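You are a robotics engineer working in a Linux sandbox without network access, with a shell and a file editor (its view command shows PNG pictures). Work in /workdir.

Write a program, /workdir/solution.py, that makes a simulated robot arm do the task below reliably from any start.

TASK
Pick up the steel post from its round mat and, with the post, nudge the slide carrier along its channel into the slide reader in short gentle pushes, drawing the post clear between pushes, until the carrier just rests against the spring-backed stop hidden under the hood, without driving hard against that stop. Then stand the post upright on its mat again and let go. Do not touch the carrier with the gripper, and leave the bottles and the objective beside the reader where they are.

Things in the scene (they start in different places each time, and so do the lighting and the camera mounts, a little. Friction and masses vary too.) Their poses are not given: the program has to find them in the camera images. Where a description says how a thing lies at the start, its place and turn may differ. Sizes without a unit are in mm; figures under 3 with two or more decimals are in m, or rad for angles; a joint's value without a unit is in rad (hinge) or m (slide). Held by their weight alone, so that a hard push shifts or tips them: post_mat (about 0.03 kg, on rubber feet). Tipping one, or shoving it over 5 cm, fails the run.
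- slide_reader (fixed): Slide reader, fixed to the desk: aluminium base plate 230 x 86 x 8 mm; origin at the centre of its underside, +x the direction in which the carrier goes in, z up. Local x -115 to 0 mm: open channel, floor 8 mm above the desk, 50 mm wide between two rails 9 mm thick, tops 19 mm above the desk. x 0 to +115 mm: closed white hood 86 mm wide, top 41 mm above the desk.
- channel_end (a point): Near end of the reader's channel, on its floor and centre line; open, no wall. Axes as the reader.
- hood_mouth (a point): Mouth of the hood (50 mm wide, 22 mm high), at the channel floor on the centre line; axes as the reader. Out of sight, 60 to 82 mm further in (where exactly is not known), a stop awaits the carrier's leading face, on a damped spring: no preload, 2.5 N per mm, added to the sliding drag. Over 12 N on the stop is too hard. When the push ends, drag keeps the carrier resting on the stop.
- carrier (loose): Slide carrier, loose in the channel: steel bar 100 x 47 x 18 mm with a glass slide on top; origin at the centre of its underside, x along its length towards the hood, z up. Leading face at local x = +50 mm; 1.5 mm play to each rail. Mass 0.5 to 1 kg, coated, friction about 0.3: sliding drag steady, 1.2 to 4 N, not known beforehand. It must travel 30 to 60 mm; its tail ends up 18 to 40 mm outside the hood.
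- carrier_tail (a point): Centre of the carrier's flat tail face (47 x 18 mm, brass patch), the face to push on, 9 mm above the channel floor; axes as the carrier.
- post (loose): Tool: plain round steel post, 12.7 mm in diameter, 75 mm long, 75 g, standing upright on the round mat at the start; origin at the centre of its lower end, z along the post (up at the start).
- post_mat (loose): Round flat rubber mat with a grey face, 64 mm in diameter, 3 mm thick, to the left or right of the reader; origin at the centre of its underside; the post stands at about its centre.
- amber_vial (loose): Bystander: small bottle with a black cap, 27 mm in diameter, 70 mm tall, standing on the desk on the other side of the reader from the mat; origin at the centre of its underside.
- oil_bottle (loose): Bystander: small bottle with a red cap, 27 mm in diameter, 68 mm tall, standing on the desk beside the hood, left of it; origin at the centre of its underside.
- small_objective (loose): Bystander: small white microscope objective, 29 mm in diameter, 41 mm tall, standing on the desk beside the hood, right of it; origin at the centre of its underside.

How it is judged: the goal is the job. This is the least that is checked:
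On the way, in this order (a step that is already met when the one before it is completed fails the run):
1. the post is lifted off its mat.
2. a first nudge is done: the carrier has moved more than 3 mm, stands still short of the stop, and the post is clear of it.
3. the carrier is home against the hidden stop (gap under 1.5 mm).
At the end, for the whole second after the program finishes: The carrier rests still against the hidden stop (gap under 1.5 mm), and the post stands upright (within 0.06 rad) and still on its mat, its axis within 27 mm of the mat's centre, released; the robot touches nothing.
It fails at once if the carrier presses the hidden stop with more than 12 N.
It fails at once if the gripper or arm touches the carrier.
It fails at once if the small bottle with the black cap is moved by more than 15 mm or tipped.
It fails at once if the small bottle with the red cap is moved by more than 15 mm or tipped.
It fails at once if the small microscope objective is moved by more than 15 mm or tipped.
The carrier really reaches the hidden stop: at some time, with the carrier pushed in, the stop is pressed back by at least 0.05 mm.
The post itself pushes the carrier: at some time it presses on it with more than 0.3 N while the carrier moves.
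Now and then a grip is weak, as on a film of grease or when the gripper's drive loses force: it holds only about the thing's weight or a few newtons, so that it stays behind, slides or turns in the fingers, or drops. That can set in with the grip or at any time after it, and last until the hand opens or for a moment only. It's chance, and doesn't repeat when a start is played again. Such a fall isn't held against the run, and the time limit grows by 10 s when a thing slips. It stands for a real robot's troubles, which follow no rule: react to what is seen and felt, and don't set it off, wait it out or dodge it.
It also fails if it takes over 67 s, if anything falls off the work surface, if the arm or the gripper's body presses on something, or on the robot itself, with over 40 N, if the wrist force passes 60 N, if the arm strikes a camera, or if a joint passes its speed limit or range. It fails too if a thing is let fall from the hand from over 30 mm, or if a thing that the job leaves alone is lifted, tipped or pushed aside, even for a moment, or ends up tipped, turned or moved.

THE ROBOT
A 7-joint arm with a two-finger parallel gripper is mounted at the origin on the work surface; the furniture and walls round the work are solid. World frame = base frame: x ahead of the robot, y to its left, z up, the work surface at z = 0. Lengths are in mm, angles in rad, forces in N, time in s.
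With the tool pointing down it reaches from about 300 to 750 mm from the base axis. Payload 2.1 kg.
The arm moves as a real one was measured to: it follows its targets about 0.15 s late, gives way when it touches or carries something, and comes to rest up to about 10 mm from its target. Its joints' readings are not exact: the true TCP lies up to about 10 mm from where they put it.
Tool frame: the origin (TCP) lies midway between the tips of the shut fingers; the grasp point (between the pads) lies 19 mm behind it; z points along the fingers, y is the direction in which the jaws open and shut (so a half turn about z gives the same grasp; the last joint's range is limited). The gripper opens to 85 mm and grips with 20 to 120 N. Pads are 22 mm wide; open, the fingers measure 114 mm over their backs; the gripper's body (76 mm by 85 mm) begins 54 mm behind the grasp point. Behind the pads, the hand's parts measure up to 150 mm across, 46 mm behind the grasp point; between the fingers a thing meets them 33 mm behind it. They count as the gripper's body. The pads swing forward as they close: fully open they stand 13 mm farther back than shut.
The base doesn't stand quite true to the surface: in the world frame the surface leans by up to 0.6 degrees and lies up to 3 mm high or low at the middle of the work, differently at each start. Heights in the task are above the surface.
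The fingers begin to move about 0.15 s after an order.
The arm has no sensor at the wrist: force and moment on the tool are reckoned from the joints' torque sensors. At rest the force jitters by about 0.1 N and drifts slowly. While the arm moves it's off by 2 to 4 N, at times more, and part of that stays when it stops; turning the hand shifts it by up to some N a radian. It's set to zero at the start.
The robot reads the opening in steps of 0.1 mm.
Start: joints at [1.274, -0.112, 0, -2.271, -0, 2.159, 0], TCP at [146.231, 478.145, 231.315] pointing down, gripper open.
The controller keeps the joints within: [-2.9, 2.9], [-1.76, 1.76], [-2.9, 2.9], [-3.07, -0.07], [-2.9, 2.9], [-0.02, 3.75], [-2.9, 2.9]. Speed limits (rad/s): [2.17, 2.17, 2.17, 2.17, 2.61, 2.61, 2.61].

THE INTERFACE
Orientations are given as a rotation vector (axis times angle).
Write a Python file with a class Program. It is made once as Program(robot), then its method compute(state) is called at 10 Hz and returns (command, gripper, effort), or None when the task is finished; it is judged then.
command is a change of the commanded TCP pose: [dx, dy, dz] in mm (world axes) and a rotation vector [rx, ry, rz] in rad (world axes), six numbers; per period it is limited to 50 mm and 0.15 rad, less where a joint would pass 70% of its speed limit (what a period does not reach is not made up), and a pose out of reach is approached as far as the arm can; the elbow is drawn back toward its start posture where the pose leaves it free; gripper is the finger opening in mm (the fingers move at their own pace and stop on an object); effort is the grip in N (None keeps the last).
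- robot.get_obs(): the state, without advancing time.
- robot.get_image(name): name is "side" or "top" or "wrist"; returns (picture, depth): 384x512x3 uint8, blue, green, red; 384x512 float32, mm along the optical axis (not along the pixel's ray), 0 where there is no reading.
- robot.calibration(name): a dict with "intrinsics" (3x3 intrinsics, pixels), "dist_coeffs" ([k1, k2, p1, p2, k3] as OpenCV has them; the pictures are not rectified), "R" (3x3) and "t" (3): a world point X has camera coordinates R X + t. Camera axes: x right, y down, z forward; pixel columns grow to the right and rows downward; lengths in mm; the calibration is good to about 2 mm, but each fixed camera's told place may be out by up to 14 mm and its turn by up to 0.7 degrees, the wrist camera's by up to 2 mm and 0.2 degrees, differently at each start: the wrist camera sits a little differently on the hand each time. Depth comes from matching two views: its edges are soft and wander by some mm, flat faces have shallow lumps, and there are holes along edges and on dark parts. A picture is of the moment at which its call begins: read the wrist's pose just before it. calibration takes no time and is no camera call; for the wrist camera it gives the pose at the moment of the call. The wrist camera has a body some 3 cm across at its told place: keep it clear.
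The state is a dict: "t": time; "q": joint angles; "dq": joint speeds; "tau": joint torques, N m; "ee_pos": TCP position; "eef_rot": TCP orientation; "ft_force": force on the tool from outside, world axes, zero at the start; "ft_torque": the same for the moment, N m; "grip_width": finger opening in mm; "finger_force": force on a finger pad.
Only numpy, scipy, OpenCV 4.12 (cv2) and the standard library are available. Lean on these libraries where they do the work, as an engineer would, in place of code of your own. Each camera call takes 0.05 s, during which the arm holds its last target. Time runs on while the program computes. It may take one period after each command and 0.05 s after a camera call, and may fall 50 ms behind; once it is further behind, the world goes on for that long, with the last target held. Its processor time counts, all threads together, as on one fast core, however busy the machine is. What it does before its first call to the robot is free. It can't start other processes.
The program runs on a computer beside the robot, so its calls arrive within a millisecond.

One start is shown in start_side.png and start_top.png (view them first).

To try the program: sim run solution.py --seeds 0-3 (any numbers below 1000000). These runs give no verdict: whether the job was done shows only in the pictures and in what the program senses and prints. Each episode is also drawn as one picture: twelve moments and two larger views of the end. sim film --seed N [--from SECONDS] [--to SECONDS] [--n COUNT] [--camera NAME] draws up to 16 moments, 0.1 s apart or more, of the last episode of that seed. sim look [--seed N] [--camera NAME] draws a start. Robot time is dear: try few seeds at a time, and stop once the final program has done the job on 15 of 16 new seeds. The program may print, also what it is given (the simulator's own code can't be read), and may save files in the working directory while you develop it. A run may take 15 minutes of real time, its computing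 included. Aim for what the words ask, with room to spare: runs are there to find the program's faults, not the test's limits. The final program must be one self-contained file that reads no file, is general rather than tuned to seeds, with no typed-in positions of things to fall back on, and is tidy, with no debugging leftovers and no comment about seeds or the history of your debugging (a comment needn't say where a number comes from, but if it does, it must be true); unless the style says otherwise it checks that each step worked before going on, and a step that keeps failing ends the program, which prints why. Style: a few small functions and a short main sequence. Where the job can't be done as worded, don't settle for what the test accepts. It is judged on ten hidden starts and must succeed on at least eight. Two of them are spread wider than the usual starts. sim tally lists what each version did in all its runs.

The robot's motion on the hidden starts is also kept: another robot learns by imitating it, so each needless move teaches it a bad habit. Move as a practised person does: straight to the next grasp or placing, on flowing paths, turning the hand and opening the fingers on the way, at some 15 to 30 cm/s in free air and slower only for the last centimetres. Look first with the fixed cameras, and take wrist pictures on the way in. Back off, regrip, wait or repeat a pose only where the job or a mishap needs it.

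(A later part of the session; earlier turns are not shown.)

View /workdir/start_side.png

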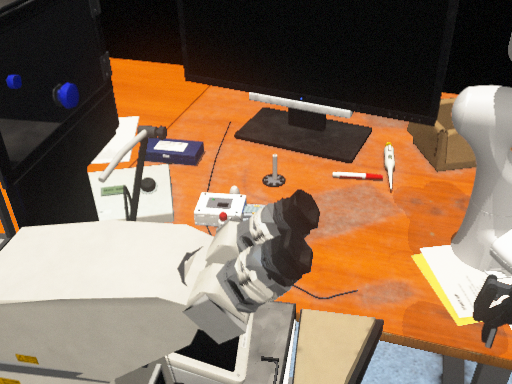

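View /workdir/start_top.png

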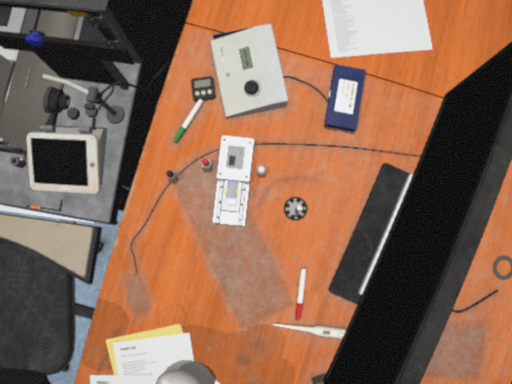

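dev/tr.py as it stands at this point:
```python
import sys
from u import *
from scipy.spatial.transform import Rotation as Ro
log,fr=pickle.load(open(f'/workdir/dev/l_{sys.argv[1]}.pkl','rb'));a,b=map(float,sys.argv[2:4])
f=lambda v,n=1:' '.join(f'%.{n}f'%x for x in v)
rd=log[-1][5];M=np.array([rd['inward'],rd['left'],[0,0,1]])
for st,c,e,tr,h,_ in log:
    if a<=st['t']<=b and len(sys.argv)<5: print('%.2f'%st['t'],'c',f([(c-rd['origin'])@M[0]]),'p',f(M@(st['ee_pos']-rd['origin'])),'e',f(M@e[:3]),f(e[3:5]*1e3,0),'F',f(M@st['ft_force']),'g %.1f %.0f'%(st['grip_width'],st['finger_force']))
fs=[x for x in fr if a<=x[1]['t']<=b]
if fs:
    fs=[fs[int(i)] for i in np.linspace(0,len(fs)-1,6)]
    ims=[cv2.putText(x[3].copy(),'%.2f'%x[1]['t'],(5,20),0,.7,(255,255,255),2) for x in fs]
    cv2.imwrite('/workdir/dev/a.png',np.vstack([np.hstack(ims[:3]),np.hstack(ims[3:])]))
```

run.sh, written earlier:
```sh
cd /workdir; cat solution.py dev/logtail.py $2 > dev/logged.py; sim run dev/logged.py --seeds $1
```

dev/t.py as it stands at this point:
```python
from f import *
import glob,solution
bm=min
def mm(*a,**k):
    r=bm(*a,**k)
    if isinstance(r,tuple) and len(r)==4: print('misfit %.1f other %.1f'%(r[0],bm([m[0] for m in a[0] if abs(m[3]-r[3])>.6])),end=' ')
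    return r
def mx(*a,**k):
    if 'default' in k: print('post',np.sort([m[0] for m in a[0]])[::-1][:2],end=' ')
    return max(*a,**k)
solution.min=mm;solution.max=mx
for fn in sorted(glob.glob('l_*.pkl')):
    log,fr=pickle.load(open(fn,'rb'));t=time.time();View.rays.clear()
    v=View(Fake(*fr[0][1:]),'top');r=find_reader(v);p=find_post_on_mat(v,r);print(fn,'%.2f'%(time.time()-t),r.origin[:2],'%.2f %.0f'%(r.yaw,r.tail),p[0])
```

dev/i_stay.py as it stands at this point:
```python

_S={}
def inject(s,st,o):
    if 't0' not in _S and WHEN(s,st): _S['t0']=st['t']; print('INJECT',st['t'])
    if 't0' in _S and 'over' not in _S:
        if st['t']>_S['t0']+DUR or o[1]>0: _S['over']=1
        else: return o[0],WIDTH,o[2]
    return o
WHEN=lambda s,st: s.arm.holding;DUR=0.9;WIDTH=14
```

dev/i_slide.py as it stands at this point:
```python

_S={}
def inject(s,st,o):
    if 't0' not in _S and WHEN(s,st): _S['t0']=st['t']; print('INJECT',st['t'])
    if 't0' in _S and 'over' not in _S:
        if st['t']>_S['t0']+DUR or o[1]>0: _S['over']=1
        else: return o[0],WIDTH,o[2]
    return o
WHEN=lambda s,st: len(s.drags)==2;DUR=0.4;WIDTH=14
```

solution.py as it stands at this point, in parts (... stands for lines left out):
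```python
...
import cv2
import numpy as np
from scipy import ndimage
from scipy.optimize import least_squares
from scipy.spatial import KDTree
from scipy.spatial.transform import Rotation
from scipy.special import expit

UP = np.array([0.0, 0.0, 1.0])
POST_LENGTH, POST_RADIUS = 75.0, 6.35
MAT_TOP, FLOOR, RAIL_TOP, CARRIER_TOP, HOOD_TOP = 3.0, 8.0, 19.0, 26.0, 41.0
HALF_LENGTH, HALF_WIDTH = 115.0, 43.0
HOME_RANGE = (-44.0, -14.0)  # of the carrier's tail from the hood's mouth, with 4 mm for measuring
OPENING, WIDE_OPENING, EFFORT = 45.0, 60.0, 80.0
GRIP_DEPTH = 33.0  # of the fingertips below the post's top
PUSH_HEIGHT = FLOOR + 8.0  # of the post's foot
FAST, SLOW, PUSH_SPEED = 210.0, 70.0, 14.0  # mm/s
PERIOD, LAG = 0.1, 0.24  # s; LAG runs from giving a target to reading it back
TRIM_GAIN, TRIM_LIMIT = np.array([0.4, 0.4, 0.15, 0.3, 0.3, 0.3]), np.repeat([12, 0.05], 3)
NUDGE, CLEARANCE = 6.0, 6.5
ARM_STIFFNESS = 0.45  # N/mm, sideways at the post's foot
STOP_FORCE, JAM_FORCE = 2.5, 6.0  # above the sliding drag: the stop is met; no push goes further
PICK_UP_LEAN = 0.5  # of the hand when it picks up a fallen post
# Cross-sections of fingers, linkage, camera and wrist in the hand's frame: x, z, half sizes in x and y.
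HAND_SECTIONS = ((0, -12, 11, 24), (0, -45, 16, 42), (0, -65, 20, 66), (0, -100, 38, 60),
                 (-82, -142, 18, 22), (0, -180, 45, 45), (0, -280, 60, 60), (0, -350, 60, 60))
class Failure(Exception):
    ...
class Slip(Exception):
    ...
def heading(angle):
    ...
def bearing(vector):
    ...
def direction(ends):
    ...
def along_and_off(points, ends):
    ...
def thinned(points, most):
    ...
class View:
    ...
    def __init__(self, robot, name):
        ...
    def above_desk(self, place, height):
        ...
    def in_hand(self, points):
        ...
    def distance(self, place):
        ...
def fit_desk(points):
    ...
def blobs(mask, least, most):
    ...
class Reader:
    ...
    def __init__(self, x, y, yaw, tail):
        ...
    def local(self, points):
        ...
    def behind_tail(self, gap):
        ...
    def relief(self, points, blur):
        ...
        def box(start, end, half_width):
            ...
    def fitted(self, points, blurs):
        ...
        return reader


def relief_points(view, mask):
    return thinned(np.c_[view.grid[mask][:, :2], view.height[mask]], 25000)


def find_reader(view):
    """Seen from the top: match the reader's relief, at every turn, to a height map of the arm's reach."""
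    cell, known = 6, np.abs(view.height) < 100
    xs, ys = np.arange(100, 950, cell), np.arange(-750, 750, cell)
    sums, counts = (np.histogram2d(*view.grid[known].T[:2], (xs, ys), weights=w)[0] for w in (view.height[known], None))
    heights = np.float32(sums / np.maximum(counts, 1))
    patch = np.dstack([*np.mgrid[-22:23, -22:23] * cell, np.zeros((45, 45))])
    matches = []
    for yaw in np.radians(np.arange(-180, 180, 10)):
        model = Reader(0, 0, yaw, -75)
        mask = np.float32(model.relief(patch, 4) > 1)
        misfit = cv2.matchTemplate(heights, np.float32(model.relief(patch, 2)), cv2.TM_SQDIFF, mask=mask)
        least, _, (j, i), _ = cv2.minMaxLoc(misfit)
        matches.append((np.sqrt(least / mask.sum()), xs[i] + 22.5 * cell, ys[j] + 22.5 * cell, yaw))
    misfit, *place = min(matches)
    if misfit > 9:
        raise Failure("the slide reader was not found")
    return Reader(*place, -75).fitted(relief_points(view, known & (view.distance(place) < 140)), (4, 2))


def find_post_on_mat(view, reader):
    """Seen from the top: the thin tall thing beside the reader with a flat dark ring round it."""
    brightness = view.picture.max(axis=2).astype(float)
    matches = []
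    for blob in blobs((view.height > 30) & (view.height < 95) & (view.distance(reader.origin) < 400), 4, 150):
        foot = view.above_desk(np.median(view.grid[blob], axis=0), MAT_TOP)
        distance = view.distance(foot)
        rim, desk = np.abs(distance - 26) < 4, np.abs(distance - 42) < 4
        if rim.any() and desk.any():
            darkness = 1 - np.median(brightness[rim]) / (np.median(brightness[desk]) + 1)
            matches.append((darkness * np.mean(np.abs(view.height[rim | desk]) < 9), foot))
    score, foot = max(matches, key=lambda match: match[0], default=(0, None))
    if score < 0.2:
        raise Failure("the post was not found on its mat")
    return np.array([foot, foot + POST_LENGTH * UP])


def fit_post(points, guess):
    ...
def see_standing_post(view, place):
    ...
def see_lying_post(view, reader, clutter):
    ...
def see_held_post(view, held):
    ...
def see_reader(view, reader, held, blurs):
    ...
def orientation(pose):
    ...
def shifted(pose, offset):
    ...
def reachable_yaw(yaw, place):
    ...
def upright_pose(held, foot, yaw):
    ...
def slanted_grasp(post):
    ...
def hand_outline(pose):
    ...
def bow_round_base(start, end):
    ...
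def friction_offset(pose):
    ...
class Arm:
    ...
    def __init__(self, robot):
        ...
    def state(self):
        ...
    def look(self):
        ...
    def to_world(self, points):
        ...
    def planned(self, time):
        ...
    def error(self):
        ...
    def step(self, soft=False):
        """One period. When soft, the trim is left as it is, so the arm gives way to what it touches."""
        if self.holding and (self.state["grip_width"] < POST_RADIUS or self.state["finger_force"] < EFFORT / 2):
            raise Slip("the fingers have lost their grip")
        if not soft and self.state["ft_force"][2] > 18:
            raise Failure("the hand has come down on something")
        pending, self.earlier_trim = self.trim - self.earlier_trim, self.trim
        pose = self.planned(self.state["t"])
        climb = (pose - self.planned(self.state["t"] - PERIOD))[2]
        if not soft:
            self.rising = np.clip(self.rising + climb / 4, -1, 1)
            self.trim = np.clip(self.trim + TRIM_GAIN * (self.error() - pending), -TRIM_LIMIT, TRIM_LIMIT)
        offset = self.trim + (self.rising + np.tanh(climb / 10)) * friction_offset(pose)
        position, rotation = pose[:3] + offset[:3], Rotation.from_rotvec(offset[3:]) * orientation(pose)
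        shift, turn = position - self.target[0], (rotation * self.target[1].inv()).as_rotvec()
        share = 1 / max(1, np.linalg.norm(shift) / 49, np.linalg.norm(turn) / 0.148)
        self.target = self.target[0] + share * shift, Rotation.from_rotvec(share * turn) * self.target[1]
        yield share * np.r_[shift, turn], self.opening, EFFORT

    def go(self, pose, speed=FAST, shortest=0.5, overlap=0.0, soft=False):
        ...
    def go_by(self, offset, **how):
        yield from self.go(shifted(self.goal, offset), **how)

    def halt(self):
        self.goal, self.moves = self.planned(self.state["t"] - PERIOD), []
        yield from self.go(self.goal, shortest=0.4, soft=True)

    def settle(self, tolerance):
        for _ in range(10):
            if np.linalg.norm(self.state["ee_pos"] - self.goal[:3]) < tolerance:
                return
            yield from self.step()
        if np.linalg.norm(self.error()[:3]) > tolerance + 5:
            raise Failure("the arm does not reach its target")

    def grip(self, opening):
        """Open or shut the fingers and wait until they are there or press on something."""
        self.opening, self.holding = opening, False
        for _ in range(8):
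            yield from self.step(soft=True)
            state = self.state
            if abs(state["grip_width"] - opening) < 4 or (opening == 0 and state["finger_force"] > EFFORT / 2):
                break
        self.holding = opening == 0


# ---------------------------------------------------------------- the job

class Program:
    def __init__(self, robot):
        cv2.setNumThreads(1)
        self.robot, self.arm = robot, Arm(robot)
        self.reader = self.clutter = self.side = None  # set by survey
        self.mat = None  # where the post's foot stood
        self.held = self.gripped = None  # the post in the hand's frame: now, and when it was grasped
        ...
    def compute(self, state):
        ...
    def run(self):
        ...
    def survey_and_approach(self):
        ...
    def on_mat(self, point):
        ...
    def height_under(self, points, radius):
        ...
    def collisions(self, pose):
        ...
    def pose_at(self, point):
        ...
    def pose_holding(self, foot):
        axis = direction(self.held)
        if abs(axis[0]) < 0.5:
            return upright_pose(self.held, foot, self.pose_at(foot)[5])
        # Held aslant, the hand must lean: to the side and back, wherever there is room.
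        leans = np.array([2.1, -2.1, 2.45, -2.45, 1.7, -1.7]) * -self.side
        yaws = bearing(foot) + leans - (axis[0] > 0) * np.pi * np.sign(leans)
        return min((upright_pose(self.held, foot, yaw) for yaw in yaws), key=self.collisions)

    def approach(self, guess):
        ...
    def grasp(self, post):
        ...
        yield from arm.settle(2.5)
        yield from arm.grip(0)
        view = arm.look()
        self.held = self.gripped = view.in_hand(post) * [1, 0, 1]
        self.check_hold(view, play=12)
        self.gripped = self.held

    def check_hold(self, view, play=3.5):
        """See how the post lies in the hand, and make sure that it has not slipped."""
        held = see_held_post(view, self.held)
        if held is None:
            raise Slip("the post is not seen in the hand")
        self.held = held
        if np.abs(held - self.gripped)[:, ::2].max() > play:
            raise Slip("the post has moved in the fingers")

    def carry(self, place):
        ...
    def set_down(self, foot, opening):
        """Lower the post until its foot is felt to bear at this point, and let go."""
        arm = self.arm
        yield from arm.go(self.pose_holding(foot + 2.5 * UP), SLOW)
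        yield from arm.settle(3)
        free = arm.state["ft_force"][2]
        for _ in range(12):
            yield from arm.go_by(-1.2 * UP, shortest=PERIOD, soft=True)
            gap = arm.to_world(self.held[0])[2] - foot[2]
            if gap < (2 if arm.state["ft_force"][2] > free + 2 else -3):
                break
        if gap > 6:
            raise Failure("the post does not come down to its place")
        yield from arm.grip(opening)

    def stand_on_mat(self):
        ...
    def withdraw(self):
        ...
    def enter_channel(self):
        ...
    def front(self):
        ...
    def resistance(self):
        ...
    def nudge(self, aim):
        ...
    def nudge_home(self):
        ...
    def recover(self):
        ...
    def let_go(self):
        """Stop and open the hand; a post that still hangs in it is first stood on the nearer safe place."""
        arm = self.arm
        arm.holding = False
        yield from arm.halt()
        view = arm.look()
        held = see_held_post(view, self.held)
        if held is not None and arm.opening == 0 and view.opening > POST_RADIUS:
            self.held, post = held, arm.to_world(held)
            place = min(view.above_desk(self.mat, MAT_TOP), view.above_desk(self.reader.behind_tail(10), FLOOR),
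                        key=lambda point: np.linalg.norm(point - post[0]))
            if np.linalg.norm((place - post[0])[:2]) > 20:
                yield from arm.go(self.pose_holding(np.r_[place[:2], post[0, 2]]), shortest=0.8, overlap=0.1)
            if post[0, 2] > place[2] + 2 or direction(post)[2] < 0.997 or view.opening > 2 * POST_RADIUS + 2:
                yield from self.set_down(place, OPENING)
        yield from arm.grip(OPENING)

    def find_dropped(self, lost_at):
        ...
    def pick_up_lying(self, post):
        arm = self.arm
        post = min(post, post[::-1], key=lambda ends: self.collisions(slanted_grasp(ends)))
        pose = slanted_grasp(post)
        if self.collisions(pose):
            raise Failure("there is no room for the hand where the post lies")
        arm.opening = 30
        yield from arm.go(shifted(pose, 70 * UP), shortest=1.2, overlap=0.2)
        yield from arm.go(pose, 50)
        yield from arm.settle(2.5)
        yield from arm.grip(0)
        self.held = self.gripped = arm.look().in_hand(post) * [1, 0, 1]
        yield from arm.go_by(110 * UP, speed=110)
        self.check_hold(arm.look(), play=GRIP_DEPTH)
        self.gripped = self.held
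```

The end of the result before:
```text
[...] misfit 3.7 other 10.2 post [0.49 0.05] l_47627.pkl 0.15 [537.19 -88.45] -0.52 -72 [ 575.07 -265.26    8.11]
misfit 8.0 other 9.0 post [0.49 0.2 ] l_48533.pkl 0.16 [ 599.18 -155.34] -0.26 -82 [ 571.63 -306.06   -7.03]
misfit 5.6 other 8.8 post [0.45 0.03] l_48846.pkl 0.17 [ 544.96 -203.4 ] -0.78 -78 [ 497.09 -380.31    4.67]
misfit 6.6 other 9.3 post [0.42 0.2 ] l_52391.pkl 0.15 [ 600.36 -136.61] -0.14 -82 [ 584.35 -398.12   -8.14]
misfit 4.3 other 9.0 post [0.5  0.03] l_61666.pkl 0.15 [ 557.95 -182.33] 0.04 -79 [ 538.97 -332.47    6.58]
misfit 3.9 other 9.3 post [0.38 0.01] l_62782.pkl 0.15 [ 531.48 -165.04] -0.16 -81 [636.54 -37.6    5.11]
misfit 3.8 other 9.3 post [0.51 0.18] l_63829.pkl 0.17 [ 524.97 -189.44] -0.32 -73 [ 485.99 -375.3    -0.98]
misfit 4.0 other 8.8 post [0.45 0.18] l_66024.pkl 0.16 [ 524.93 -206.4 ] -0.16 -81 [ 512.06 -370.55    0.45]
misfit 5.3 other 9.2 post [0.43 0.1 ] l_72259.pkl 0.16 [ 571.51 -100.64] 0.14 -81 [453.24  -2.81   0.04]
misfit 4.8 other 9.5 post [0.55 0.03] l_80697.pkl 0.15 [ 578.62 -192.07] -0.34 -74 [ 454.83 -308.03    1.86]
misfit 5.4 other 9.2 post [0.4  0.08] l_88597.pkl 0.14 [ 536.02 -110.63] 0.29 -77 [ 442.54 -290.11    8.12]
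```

```bash
cd /workdir; cat > dev/ed.py <<'E'
s=open('solution.py').read()
def rep(a,b):
    global s
    assert s.count(a)==1,a; s=s.replace(a,b)
def between(a,b,new):
    global s
    i=s.index(a); j=s.index(b,i) if b else len(s); s=s[:i]+new+s[j:]
between('    heights = np.float32(sums','        raise Failure("the slide reader','''    seen = levels(np.where(counts > 0, sums / np.maximum(counts, 1), np.inf))
    patch = np.dstack([*np.mgrid[-22:23, -22:23] * cell, np.zeros((45, 45))])
    matches = []
    for yaw in np.radians(np.arange(-180, 180, 10)):
        model = levels(Reader(0, 0, yaw, -75).relief(patch, 1))
        model /= 3 * np.sum(model ** 2, axis=(0, 1))
        _, score, _, (j, i) = cv2.minMaxLoc(cv2.matchTemplate(seen, model, cv2.TM_CCORR))
        matches.append((score, xs[i] + 22.5 * cell, ys[j] + 22.5 * cell, yaw))
    score, *place = max(matches)
    if score < 0.55:
''')
rep('def find_reader','''def levels(heights):
    """How well each height agrees with the channel's floor, with rails or carrier, and with the hood."""
    offsets = heights[..., None] - [FLOOR, (RAIL_TOP + CARRIER_TOP) / 2, HOOD_TOP]
    return np.float32(np.exp(-(offsets / [5, 8, 8]) ** 2))


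def find_reader''')
rep('if rim.any() and desk.any():','if view.height[blob].max() > 50 and rim.any() and desk.any():')
rep('desk]) < 9), foot','desk]) < 9) ** 2, foot')
open('solution.py','w').write(s)
E
python3 dev/ed.py; cd dev; sed -i "s/^def mx(\*a,\*\*k):/&\n    if len(a)==1 and not k: r=max(a[0]);print('reader %.2f %.2f'%(r[0],max(m[0] for m in a[0] if abs(m[3]-r[3])>.6 or np.hypot(m[1]-r[1],m[2]-r[2])>40)),end=' ')/" t.py; python3 t.py
```

```text
reader 0.85 0.48 post [0.46 0.02] l_36995.pkl 0.20 [ 617.75 -124.51] -0.15 -82 [ 494.61 -298.21   11.23]
reader 0.86 0.47 post [0.42 0.04] l_40689.pkl 0.21 [ 516.85 -265.42] 0.35 -73 [592.37  -1.93   6.41]
reader 0.88 0.46 post [0.55 0.06] l_43779.pkl 0.18 [560.03 -79.  ] 0.00 -80 [536.04  87.63  12.09]
reader 0.88 0.48 post [0.36 0.08] l_46255.pkl 0.19 [ 509.76 -290.04] -0.33 -70 [524.56  43.31   2.68]
reader 0.87 0.49 post [0.43 0.12] l_47525.pkl 0.17 [508.15 -70.76] 0.56 -79 [ 613.69 -312.45   -6.67]
reader 0.86 0.44 post [0.49 0.04] l_47627.pkl 0.18 [537.19 -88.45] -0.52 -72 [ 575.07 -265.26    8.11]
reader 0.78 0.49 post [0.49 0.03] l_48533.pkl 0.18 [ 599.19 -155.34] -0.26 -82 [ 571.63 -306.06   -7.03]
reader 0.82 0.52 post [0.44 0.02] l_48846.pkl 0.18 [ 544.95 -203.4 ] -0.78 -78 [ 497.09 -380.31    4.67]
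reader 0.85 0.49 post [0.41 0.03] l_52391.pkl 0.18 [ 600.36 -136.61] -0.14 -82 [ 584.35 -398.12   -8.14]
reader 0.87 0.47 post [0.48 0.02] l_61666.pkl 0.20 [ 557.95 -182.33] 0.04 -79 [ 538.97 -332.47    6.58]
reader 0.87 0.46 post [0.37 0.  ] l_62782.pkl 0.18 [ 531.49 -165.05] -0.16 -81 [636.54 -37.6    5.11]
reader 0.83 0.43 post [0.5  0.02] l_63829.pkl 0.21 [ 524.97 -189.44] -0.32 -73 [ 485.99 -375.3    -0.98]
reader 0.90 0.50 post [0.45 0.09] l_66024.pkl 0.19 [ 524.93 -206.4 ] -0.16 -81 [ 512.06 -370.55    0.45]
reader 0.83 0.48 post [0.43 0.07] l_72259.pkl 0.19 [ 571.5  -100.64] 0.14 -81 [453.24  -2.81   0.04]
reader 0.84 0.45 post [0.55 0.02] l_80697.pkl 0.19 [ 578.62 -192.07] -0.34 -74 [ 454.83 -308.03    1.86]
reader 0.85 0.49 post [0.4  0.06] l_88597.pkl 0.19 [ 536.04 -110.62] 0.29 -77 [ 442.54 -290.11    8.12]
```

```bash
cd /workdir; sed -i 's/if score < 0.2:/if score < 0.15:/' solution.py; cat >> dev/inj.py <<'E'
def _obs(s):
    st=s.r.get_obs()
    if 't0' in _S and st['t']<_S['t0']+DUR+.4 and st['grip_width']>6: st=dict(st,finger_force=78.)
    return st
_R.get_obs=_obs
E
(cat dev/inj.py; echo "WHEN=lambda s,st: s.arm.holding;DUR=0.9;WIDTH=14") > dev/i_stay.py
(cat dev/inj.py; echo "WHEN=lambda s,st: s.arm.holding and st['ee_pos'][2]>70;DUR=0.3;WIDTH=15") > dev/i_drop.py
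(cat dev/inj.py; echo "WHEN=lambda s,st: len(s.drags)==2;DUR=0.4;WIDTH=14") > dev/i_slide.py
bash dev/run.sh 12 dev/i_stay.py;bash dev/run.sh 13 dev/i_slide.py; bash dev/run.sh 15-16 dev/i_drop.py
```

```text
seed 12: ran (28.93 s, 0.18 s of it while the program computed)
  peaks (forces smoothed over 0.04 s; joint_speed as a share of its limit): {'wrist_N': 5.32, 'joint_speed': 0.34}
  printed:
    INJECT 4.1833
    Slip: the post has moved in the fingers.
    recover at 4.7 [ 0.2 -0.9 12.5  0.  -0.9 12.5] 14.006 78.0
    t 10.0 tail -78.5 gap 8.6 miss 0.2 z 0.7 load 4.6 3.2 
    t 12.1 tail -69.4 gap 7.1 miss -1.1 z 4.3 load 5.5 3.4 
    t 14.2 tail -61.4 gap 6.7 miss -1.0 z 2.9 load 4.4 3.7 
    t 16.2 tail -53.5 gap 6.9 miss -0.5 z 1.6 load 4.3 4.2 
    t 18.5 tail -45.0 gap 6.2 miss -1.1 z 1.1 load 4.2 4.5 
    t 20.7 tail -36.9 gap 5.5 miss -1.6 z 0.7 load 7.5 6.6 STOP
    home tail -31.1 gap 18.5
    post [ 0.  -0.5  0.2] mat [456. -19.   7.] reader [ 571. -119.    0.] 0.17 qmax [1.3 0.4 0.6 2.6 0.2 2.7 2.1]
    Done: the carrier is home and the post stands on its mat.
    log 72259
seed 12 drawn, picture: /workdir/pics/film_25_12.png
1 run
seed 13: ran (33.02 s, 0.17 s of it while the program computed)
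  peaks (forces smoothed over 0.04 s; joint_speed as a share of its limit): {'wrist_N': 5.72, 'joint_speed': 0.28}
  printed:
    t 8.3 tail -80.8 gap 12.1 miss 1.6 z -0.7 load 2.8 3.1 
    INJECT 11.6167
    t 10.3 tail -71.9 gap 7.2 miss 0.1 z 4.7 load 4.7 3.3 
    Slip: the post has moved in the fingers.
    recover at 12.4 [ 0.1 -0.2  6.5  1.2 -0.2  6.4] 10.280999999999999 78.0
    t 15.7 tail -64.1 gap 11.8 miss 1.2 z 3.2 load 3.9 6.3 
    t 18.6 tail -57.2 gap 8.7 miss 1.5 z 0.1 load 3.5 4.4 
    t 20.9 tail -49.5 gap 6.4 miss 0.6 z -1.1 load 4.2 4.2 
    t 23.1 tail -42.1 gap 6.7 miss 0.0 z -0.7 load 7.2 4.7 
    t 25.3 tail -36.2 gap 4.9 miss -0.1 z -1.4 load 8.3 6.7 STOP
    home tail -36.3 gap 16.3
    post [ 1.6  0.7 -0.3] mat [ 486. -312.    7.] reader [ 606. -138.    0.] -0.13 qmax [1.3 0.4 0.4 2.6 0.2 2.6 1.5]
    Done: the carrier is home and the post stands on its mat.
    log 36995
seed 13 drawn, picture: /workdir/pics/film_26_13.png
1 run
seed 15: ran (37.47 s, 0.17 s of it while the program computed)
  peaks (forces smoothed over 0.04 s; joint_speed as a share of its limit): {'wrist_N': 14.47, 'joint_speed': 0.7}
  printed:
    INJECT 6.5667
    Slip: the fingers have lost their grip.
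    recover at 7.3 [-0.4  0.1  0.4  0.3  0.1  0.3] 0.0 0.0
    Slip: the fingers have lost their grip.
    recover at 13.2 [0. 0. 0. 0. 0. 0.] 0.0 0.14083400135859847
    Slip: the post has moved in the fingers.
    recover at 17.8 [ -7.3   0.9 -15.   -6.    0.9 -14.8] 0.0 0.0
    Slip: the fingers have lost their grip.
    recover at 24.1 [0. 0. 0. 0. 0. 0.] 2.235 67.86593914031982
    Slip: the fingers have lost their grip.
    recover at 31.5 [0. 0. 0. 0. 0. 0.] 3.129 74.07625794410706
    Slip: the post has moved in the fingers.
    Stopped: the post keeps slipping.
    log 48846
seed 16: ran (67.13 s, 0.18 s of it while the program computed)
  peaks (forces smoothed over 0.04 s; joint_speed as a share of its limit): {'wrist_N': 13.82, 'joint_speed': 0.7}
  printed:
    INJECT 5.1833
    Slip: the fingers have lost their grip.
    recover at 5.9 [ 0.3 -0.  -0.2  0.  -0.  -0.2] 0.0 0.0
    post [-3.5 -3.4 -2.1] mat [603.  -2.  10.] reader [ 519. -183.    0.] -0.06 qmax [1.7 1.4 1.2 2.5 1.4 3.3 2.5]
    t 33.0 tail -70.7 gap 16.7 miss 3.1 z -1.4 load 3.6 3.1 
    t 35.6 tail -61.8 gap 8.7 miss 2.0 z 4.9 load 3.3 2.9 
    t 37.6 tail -54.1 gap 8.2 miss 0.9 z 3.1 load 4.8 3.4 
    t 39.8 tail -47.0 gap 7.7 miss 0.7 z 1.6 load 3.4 3.6 
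    t 41.9 tail -40.0 gap 6.8 miss -0.2 z 1.0 load 4.2 3.8 
    t 44.1 tail -32.5 gap 6.6 miss -0.7 z 0.7 load 5.5 4.7 
    t 46.3 tail -27.0 gap 4.4 miss -0.3 z -0.7 load 7.3 7.0 STOP
    home tail -27.0 gap 17.0
    Slip: the post is not standing on its mat.
    recover at 53.2 [ 0.2  0.1  0.1 -0.   0.1  0.1] 60.047 0.0
    Slip: the post has moved in the fingers.
    recover at 60.4 [-2.   1.   2.6  1.9  1.  -4.1] 7.151999999999999 76.37430667877197
    Stopped: the arm does not reach its target.
    log 65932
seed 15 drawn, picture: /workdir/pics/film_28_15.png
seed 16 drawn, picture: /workdir/pics/film_28_16.png
2 run
```

```bash
cd /workdir/dev; python3 tr.py 48846 11 14 | awk 'NR%2'; python3 tr.py 48846 7 18 q; cp a.png a15.png; python3 tr.py 65932 6 33 | awk 'NR%6==0'; python3 tr.py 65932 49.5 53.5 | awk 'NR%2==0'; cd ..; sim film --seed 16 --from 49.5 --to 54 --n 12 --camera wrist;  sim film --seed 15 --from 11.5 --to 13.7 --n 8 --camera wrist
```

View /workdir/dev/a15.png

View /workdir/pics/film_28_16.png

```text
11.07 c 21.1 p 15.3 -106.4 96.7 e -0.1 -1.2 2.9 28 -8 F 1.0 -4.4 1.5 g 29.9 0
11.27 c 24.6 p 20.2 -111.1 86.1 e 0.2 -3.3 2.3 19 -3 F 2.1 -4.2 1.9 g 29.9 0
11.47 c 26.4 p 23.9 -115.5 79.2 e -0.1 -3.3 1.7 5 3 F 3.1 -3.3 1.1 g 29.9 0
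11.67 c 26.6 p 26.2 -117.7 72.1 e -1.5 -2.3 0.9 -11 8 F 2.6 -3.3 1.9 g 29.9 0
11.87 c 26.3 p 24.0 -117.8 63.0 e 0.7 -2.1 -1.4 -22 2 F 3.8 -3.5 1.7 g 29.9 0
12.07 c 27.9 p 19.9 -118.4 51.7 e 4.8 -1.5 -4.3 -32 -9 F 2.4 -3.4 1.5 g 29.9 0
12.27 c 30.1 p 22.2 -120.0 36.2 e 2.5 0.0 -3.7 -26 -5 F 2.6 -4.1 2.0 g 29.9 0
12.47 c 30.3 p 24.7 -120.6 22.1 e 0.0 0.6 -2.4 -20 1 F 2.2 -3.1 2.3 g 29.9 0
12.67 c 28.7 p 25.7 -120.3 13.4 e -1.0 0.4 -2.1 -16 3 F 2.9 -3.8 2.2 g 29.9 0
12.87 c 28.0 p 25.2 -119.6 10.8 e -0.5 -0.3 -1.5 -12 1 F 3.5 -3.8 1.7 g 29.9 0
13.07 c 28.0 p 25.2 -119.5 10.5 e -0.5 -0.4 -1.2 -9 -1 F 3.6 -3.7 4.3 g 9.2 12
13.32 c 28.0 p 26.2 -119.6 13.9 e -1.5 -0.3 -4.6 -6 0 F 4.8 -3.9 4.1 g 0.0 3
13.52 c 28.0 p 26.2 -120.0 13.8 e -1.5 0.0 -4.5 -5 -0 F 4.1 -3.5 5.2 g 0.0 3
13.77 c 28.0 p 26.2 -120.0 13.8 e -1.5 0.1 -4.5 -5 -0 F 4.1 -3.7 5.4 g 0.0 3
13.97 c 28.0 p 25.4 -120.6 12.8 e -0.7 0.7 -3.4 -5 -2 F 3.5 -3.4 -0.1 g 20.9 0
6.63 c -46.4 p -47.3 52.4 108.2 e 8.0 -4.5 -3.3 -13 4 F -0.2 -0.3 -0.4 g 20.9 0
7.28 c -41.2 p -36.9 48.3 131.9 e -2.3 -0.5 4.8 -0 25 F -0.2 -1.3 -3.3 g 79.0 0
7.88 c -13.3 p -15.7 76.6 173.9 e 3.0 -2.4 -3.9 -0 11 F -0.0 -1.1 0.8 g 84.9 0
8.58 c -13.9 p -12.1 73.8 170.8 e -0.6 0.4 -0.8 1 -3 F -0.1 -0.2 -0.0 g 84.9 0
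9.23 c -8.5 p -12.8 73.4 168.9 e 1.0 2.3 -1.2 10 -17 F 0.3 0.4 0.9 g 29.9 0
9.83 c -1.1 p -5.3 80.1 156.0 e -3.0 1.0 2.6 10 -0 F -2.3 -1.6 1.7 g 29.9 0
10.43 c 2.3 p -3.2 90.0 144.1 e 0.5 -0.6 0.8 2 5 F -3.2 0.3 -0.3 g 29.9 0
11.03 c 10.4 p 3.5 99.8 128.5 e 0.1 -0.6 0.2 2 5 F -5.7 3.7 1.0 g 29.9 0
11.63 c 16.5 p 10.1 109.8 112.1 e -0.0 -0.7 0.2 -0 4 F -3.9 5.9 0.9 g 29.9 0
12.23 c 21.9 p 15.1 118.4 97.7 e 0.7 -0.5 0.2 -2 2 F -2.8 7.0 3.5 g 29.9 0
12.83 c 27.7 p 18.3 124.4 88.2 e 1.5 -0.4 -0.4 -4 -2 F 0.4 6.2 3.0 g 29.9 0
13.43 c 30.3 p 21.8 126.7 79.0 e -0.6 -0.5 -1.1 -12 -5 F 2.8 7.2 4.5 g 29.9 0
14.03 c 30.2 p 21.3 125.9 37.5 e -0.1 0.3 -0.1 -5 -4 F 1.9 6.2 4.0 g 29.9 0
14.63 c 27.5 p 21.7 125.9 13.6 e -0.5 0.2 0.6 0 -0 F 0.5 7.6 3.1 g 24.1 0
15.28 c 13.2 p 25.6 122.1 38.7 e -4.4 4.1 8.0 19 -1 F 1.7 7.3 -1.5 g 7.3 79
15.93 c 12.9 p 16.4 127.5 127.6 e 4.8 -1.3 -3.4 -2 2 F 1.0 7.1 1.1 g 7.3 79
16.58 c 23.1 p 17.3 126.8 127.6 e 4.2 -0.4 -3.4 -2 -4 F 0.5 6.9 0.9 g 7.3 79
17.18 c 33.4 p 25.0 130.5 122.6 e 1.5 0.7 1.4 8 -25 F -0.9 7.0 1.9 g 7.3 79
17.78 c 46.0 p 35.9 139.3 122.6 e 0.4 1.0 1.3 -2 -14 F -3.1 6.6 1.1 g 7.3 79
18.38 c 59.0 p 48.6 151.7 122.5 e -0.0 0.1 1.2 0 -21 F -4.8 5.4 -0.6 g 7.3 79
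18.98 c 71.5 p 61.5 164.0 122.1 e -0.2 -0.3 1.3 2 -28 F -5.4 4.2 -1.6 g 7.3 79
19.58 c 81.2 p 72.5 174.3 122.0 e -0.4 -0.4 1.2 3 -24 F -1.8 2.3 -2.8 g 7.3 79
20.18 c 86.1 p 79.3 180.5 122.4 e -0.5 -0.3 0.7 5 -9 F -0.4 2.3 -2.1 g 7.3 79
20.83 c 88.5 p 85.3 183.8 123.8 e -5.2 -2.4 -2.7 -27 53 F -1.0 1.8 -1.8 g 7.3 79
21.43 c 76.3 p 85.6 186.6 110.1 e -5.3 -4.5 1.2 -5 15 F -0.2 1.3 -2.5 g 7.3 79
22.03 c 79.7 p 73.6 183.8 100.3 e 7.0 -0.7 -3.6 -21 -25 F -3.3 2.1 0.0 g 7.3 79
22.63 c 98.1 p 67.9 185.9 70.2 e 13.0 -1.8 11.3 -100 -88 F -3.5 1.4 -1.2 g 7.3 79
23.23 c 97.6 p 73.6 183.7 62.5 e 7.5 1.2 7.5 -80 -106 F -5.3 0.9 6.5 g 7.2 79
23.83 c 97.7 p 83.9 180.1 64.0 e -2.7 5.0 1.3 8 -67 F -1.8 2.8 -0.1 g 7.2 80
24.43 c 97.3 p 85.4 175.6 62.1 e -4.2 9.6 -2.0 39 -66 F -1.5 3.1 -0.9 g 28.0 0
25.03 c 67.0 p 78.9 193.2 69.1 e -5.2 3.6 -1.6 15 -66 F -1.8 -0.4 -3.3 g 60.0 0
25.68 c 56.2 p 43.7 232.9 93.1 e 6.5 0.5 -2.3 -3 -70 F -2.2 2.6 -3.0 g 60.0 0
26.28 c 60.9 p 52.4 223.6 105.7 e 0.8 4.1 -5.2 -14 -14 F -2.9 2.7 -3.6 g 60.0 0
26.88 c 67.3 p 56.2 211.8 115.9 e 3.4 3.7 5.4 -49 -73 F -2.0 3.5 -0.4 g 60.0 0
27.48 c 75.0 p 66.3 200.3 147.0 e 1.1 0.5 -0.6 -29 -158 F -2.9 0.1 -1.0 g 60.0 0
28.08 c 82.6 p 68.9 188.9 172.2 e 5.3 -1.3 -3.3 68 -187 F -0.5 -0.3 -0.9 g 60.0 0
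28.68 c 97.0 p 76.2 179.7 140.5 e 2.0 0.4 2.8 59 -168 F 0.6 0.2 1.5 g 60.0 0
29.33 c 104.0 p 81.7 166.6 83.8 e 2.2 0.2 1.0 53 -170 F 0.4 1.1 0.7 g 60.0 0
29.93 c 101.0 p 83.0 166.2 47.4 e 2.2 -2.4 1.2 38 -172 F -0.3 -1.1 1.0 g 60.0 0
30.53 c 101.0 p 84.5 165.8 47.2 e 0.7 -2.1 1.4 27 -170 F -0.8 -0.9 1.8 g 10.6 79
31.23 c 78.6 p 83.4 162.6 93.1 e 0.6 -0.0 2.3 24 -169 F 0.0 0.1 -1.8 g 10.6 78
31.83 c -33.8 p -12.1 66.6 102.8 e 1.4 4.1 2.6 19 -225 F 1.9 0.9 -0.3 g 10.6 78
32.48 c -65.6 p -83.0 4.7 102.1 e 0.6 -2.9 -1.5 20 -187 F 0.3 0.4 0.5 g 10.6 78
49.63 c -5.0 p -36.7 22.3 109.6 e 5.8 3.7 -1.3 36 -161 F -1.4 -3.3 -1.3 g 10.6 78
49.83 c 26.9 p -10.6 64.3 114.2 e 6.3 -0.9 -6.6 45 -147 F -1.4 -1.4 -1.1 g 10.6 78
50.03 c 58.6 p 21.0 109.3 110.8 e 6.2 -1.5 -4.1 47 -142 F -0.9 -1.3 -1.4 g 10.6 78
50.23 c 82.9 p 51.4 147.9 106.7 e 5.3 1.2 -0.8 46 -140 F -0.8 -1.5 -0.9 g 10.6 78
50.48 c 96.0 p 76.1 179.3 103.5 e 3.5 2.1 1.7 46 -144 F 0.2 -0.8 -0.7 g 10.6 78
50.68 c 100.4 p 82.7 182.9 97.0 e -1.0 1.4 2.1 45 -147 F 0.3 -0.7 0.3 g 10.6 78
50.88 c 100.4 p 79.8 183.6 79.5 e 1.9 0.7 1.2 40 -167 F 0.5 -0.1 0.2 g 10.6 78
51.08 c 99.4 p 79.3 184.9 59.1 e 2.4 -0.6 2.0 37 -172 F 0.6 -0.1 0.3 g 10.6 78
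51.28 c 97.9 p 79.0 184.4 49.3 e 2.7 -0.0 2.4 38 -175 F 0.5 0.1 -0.1 g 10.6 78
51.48 c 97.9 p 79.7 183.9 49.7 e 2.0 0.4 0.0 40 -174 F 0.4 0.0 0.0 g 10.6 78
51.68 c 97.9 p 79.3 184.0 48.5 e 2.5 0.3 -1.2 41 -176 F 0.8 0.0 0.1 g 10.6 78
51.88 c 97.9 p 79.2 184.0 46.5 e 2.5 0.3 -1.6 41 -176 F 0.5 0.2 3.1 g 10.6 78
52.08 c 97.5 p 79.2 184.0 46.3 e 2.5 0.3 -3.0 41 -176 F 1.1 0.1 0.9 g 16.5 0
52.28 c 97.5 p 79.0 184.0 44.7 e 2.7 0.4 -1.4 41 -177 F 1.1 0.1 0.9 g 46.3 0
52.48 c 93.7 p 79.1 184.0 44.6 e 2.6 0.3 -1.3 42 -177 F 1.1 0.2 1.0 g 60.0 0
52.68 c 86.4 p 80.0 184.7 45.9 e 1.7 -0.2 3.9 41 -174 F 0.8 -0.3 -1.0 g 60.0 0
52.88 c 86.2 p 81.4 184.9 64.6 e 0.3 -0.1 5.6 42 -171 F 1.0 -0.5 -1.6 g 60.0 0
53.08 c 86.9 p 81.2 185.1 93.9 e 0.5 0.1 -0.6 44 -169 F 0.6 -0.4 -0.7 g 60.0 0
53.33 c 89.5 p 80.3 185.5 109.5 e 1.4 0.0 -1.2 45 -167 F 0.1 0.9 -0.6 g 60.0 0
picture: /workdir/pics/part_0_16.png
picture: /workdir/pics/part_1_15.png
```

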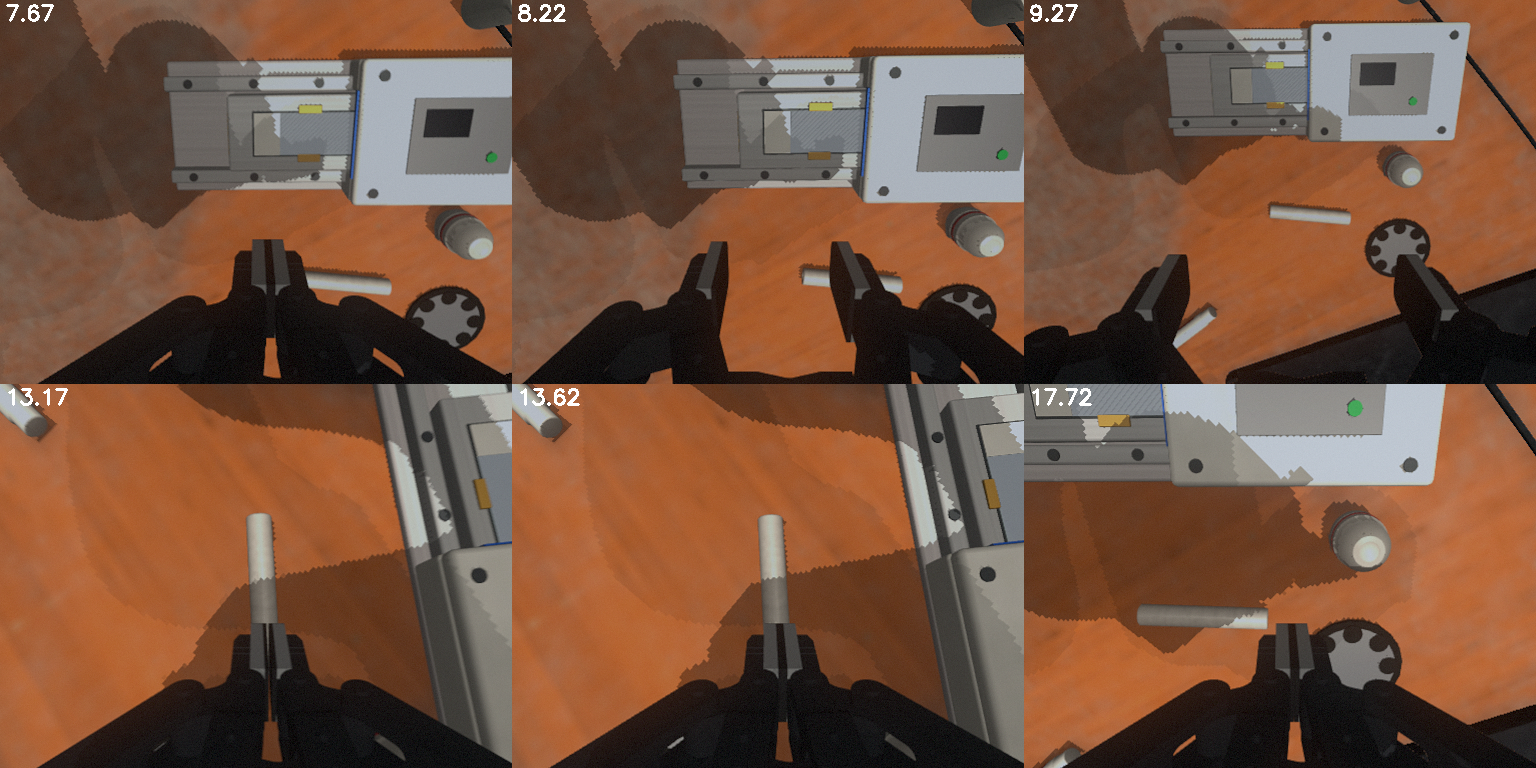

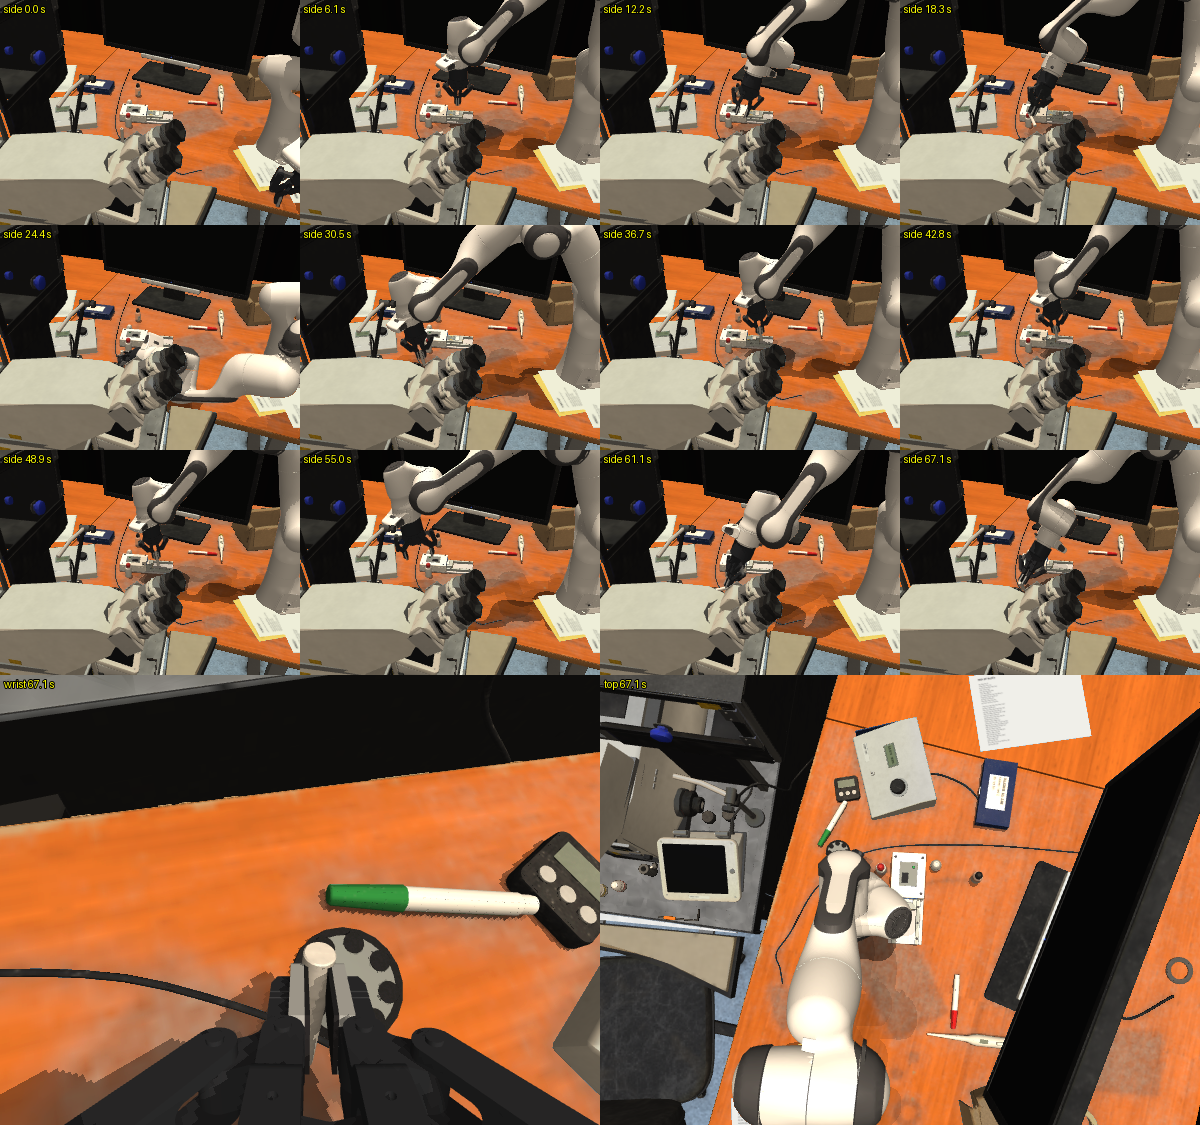

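```bash
cd /workdir; cat > dev/ed.py <<'E'
s=open('solution.py').read()
def rep(a,b):
    global s
    assert s.count(a)==1,a; s=s.replace(a,b)
def between(a,b,new):
    global s
    i=s.index(a); j=s.index(b,i) if b else len(s); s=s[:i]+new+s[j:]
rep('np.repeat([12, 0.05], 3)','np.repeat([25, 0.5], 3)')
rep('GRIP_DEPTH = 33.0','EMPTY_WIDTH = 4.0  # fingers closer than this hold nothing\nGRIP_DEPTH = 33.0')
rep('["grip_width"] < POST_RADIUS','["grip_width"] < EMPTY_WIDTH')
rep('view.opening > POST_RADIUS:','view.opening > EMPTY_WIDTH:')
between('    def settle','    def grip','''    def settle(self, tolerance):
        """Wait until the hand is at its goal to within this distance, and turned as it should be."""
        for _ in range(12):
            miss = max(np.linalg.norm(self.state["ee_pos"] - self.goal[:3]) / tolerance,
                       np.linalg.norm(self.error()[3:5]) / 0.03)
            if miss < 1:
                return
            yield from self.step()
        if miss > 3:
            raise Failure("the arm does not reach its target")

    def touch_down(self, point, level):
        """Feel downwards until this point of the hand's frame bears at about this level."""
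        free = self.state["ft_force"][2]
        for _ in range(12):
            yield from self.go_by(-1.2 * UP, shortest=PERIOD, soft=True)
            gap = self.to_world(point)[2] - level
            if gap < (2 if self.state["ft_force"][2] > free + 2 else -3):
                return
        if gap > 6:
            raise Failure("something is in the way down")

''')
between('''        free = arm.state["ft_force"][2]''','        yield from arm.grip(opening)','''        yield from arm.touch_down(self.held[0], foot[2])
''')
rep('''        yield from arm.go(pose, 50)
        yield from arm.settle(2.5)
''','''        yield from arm.go(pose, SLOW)
        yield from arm.settle(3)
        yield from arm.touch_down(np.zeros(3), pose[2] - 4)
''')
rep('''    def check_hold(self, view, play=3.5):''','''    def held_aslant(self):
        return abs(direction(self.gripped)[0]) > 0.5

    def check_hold(self, view, play=3.5):''')
rep('.max() > play:','.max() > (GRIP_DEPTH if self.held_aslant() else play):')
rep('''        axis = direction(self.held)
        if abs(axis[0]) < 0.5:''','''        if not self.held_aslant():''')
rep('(axis[0] > 0) * np.pi','(direction(self.held)[0] > 0) * np.pi')
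rep('# Held aslant, the hand must lean','# The hand must lean')
rep('''        yield from arm.go_by(110 * UP, speed=110)
        self.check_hold(arm.look(), play=GRIP_DEPTH)
        self.gripped = self.held
''','''        yield from arm.go_by(110 * UP, speed=110, overlap=0.4)
''')
open('solution.py','w').write(s)
E
python3 dev/ed.py; bash dev/run.sh 15-18 dev/i_drop.py | grep -v '^    t .* $'
```

```text
seed 15: ran (47.46 s, 0.21 s of it while the program computed)
  peaks (forces smoothed over 0.04 s; joint_speed as a share of its limit): {'wrist_N': 10.99, 'joint_speed': 0.7}
  printed:
    INJECT 6.6083
    Slip: the fingers have lost their grip.
    recover at 7.3 [-0.3 -0.3  0.   0.3 -0.3  0. ] 0.0 0.0
    post [-1.   9.4 -2.7] mat [ 496. -394.    5.] reader [ 544. -218.    0.] -0.78 qmax [1.3 0.8 0.4 2.7 1.3 2.5 2.5]
    t 39.9 tail -29.7 gap 5.4 miss 0.6 z 0.3 load 6.6 6.5 STOP
    home tail -27.6 gap 18.1
    post [-0.1  0.3 -0.6] mat [ 496. -394.    5.] reader [ 546. -214.    0.] -0.77 qmax [1.3 0.8 0.4 2.7 1.3 2.6 2.5]
    Done: the carrier is home and the post stands on its mat.
    log 48846
seed 16: ran (49.75 s, 0.2 s of it while the program computed)
  peaks (forces smoothed over 0.04 s; joint_speed as a share of its limit): {'wrist_N': 6.8, 'joint_speed': 0.68}
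  printed:
    Slip: the fingers have lost their grip.
    recover at 4.8 [0. 0. 0. 0. 0. 0.] 11.770999999999999 27.049121260643005
    INJECT 8.75
    Slip: the fingers have lost their grip.
    recover at 9.4 [ 0.4  0.1  0.1 -0.1  0.1  0.1] 0.0 0.0
    post [ 1.   0.2 -6.1] mat [604.  -1.  10.] reader [ 519. -181.    0.] -0.06 qmax [1.3 0.6 0.5 2.5 1.4 2.8 2.1]
    t 42.5 tail -27.0 gap 6.2 miss -1.8 z 0.2 load 7.2 6.1 STOP
    home tail -26.7 gap 17.7
    post [ 0.4 -1.3 -0.8] mat [604.  -1.  10.] reader [ 514. -181.    0.] -0.04 qmax [1.3 0.6 0.5 2.5 1.4 2.8 2.1]
    Done: the carrier is home and the post stands on its mat.
    log 65932
seed 17: ran (47.08 s, 0.18 s of it while the program computed)
  peaks (forces smoothed over 0.04 s; joint_speed as a share of its limit): {'wrist_N': 6.64, 'joint_speed': 0.7}
  printed:
    INJECT 6.1833
    Slip: the fingers have lost their grip.
    recover at 6.9 [ 0.1 -0.  -0.1  0.1 -0.  -0.1] 0.0 0.0
    post [ 2.6  3.9 -2.8] mat [ 497. -341.    8.] reader [ 600. -156.    0.] 0.0 qmax [1.3 0.6 0.5 2.6 1.3 2.5 2.6]
    t 39.7 tail -34.2 gap 4.4 miss 0.1 z -0.2 load 8.3 6.6 STOP
    home tail -33.7 gap 16.8
    post [ 0.5 -0.4 -0.6] mat [ 497. -341.    8.] reader [ 598. -155.    0.] 0.02 qmax [1.3 0.6 0.5 2.6 1.3 2.6 2.6]
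    Done: the carrier is home and the post stands on its mat.
    log 41100
seed 18: ran (15.0 s, 0.2 s of it while the program computed)
  peaks (forces smoothed over 0.04 s; joint_speed as a share of its limit): {'wrist_N': 2.59, 'joint_speed': 0.63}
  printed:
    INJECT 7.35
    Slip: the fingers have lost their grip.
    recover at 8.0 [ 0.2 -0.2  0.1 -0.1 -0.2  0.2] 0.0 0.0
    Stopped: the arm does not reach its target.
    log 38819
seed 15 drawn, picture: /workdir/pics/film_32_15.png
seed 16 drawn, picture: /workdir/pics/film_32_16.png
seed 17 drawn, picture: /workdir/pics/film_32_17.png
seed 18 drawn, picture: /workdir/pics/film_32_18.png
4 run
```

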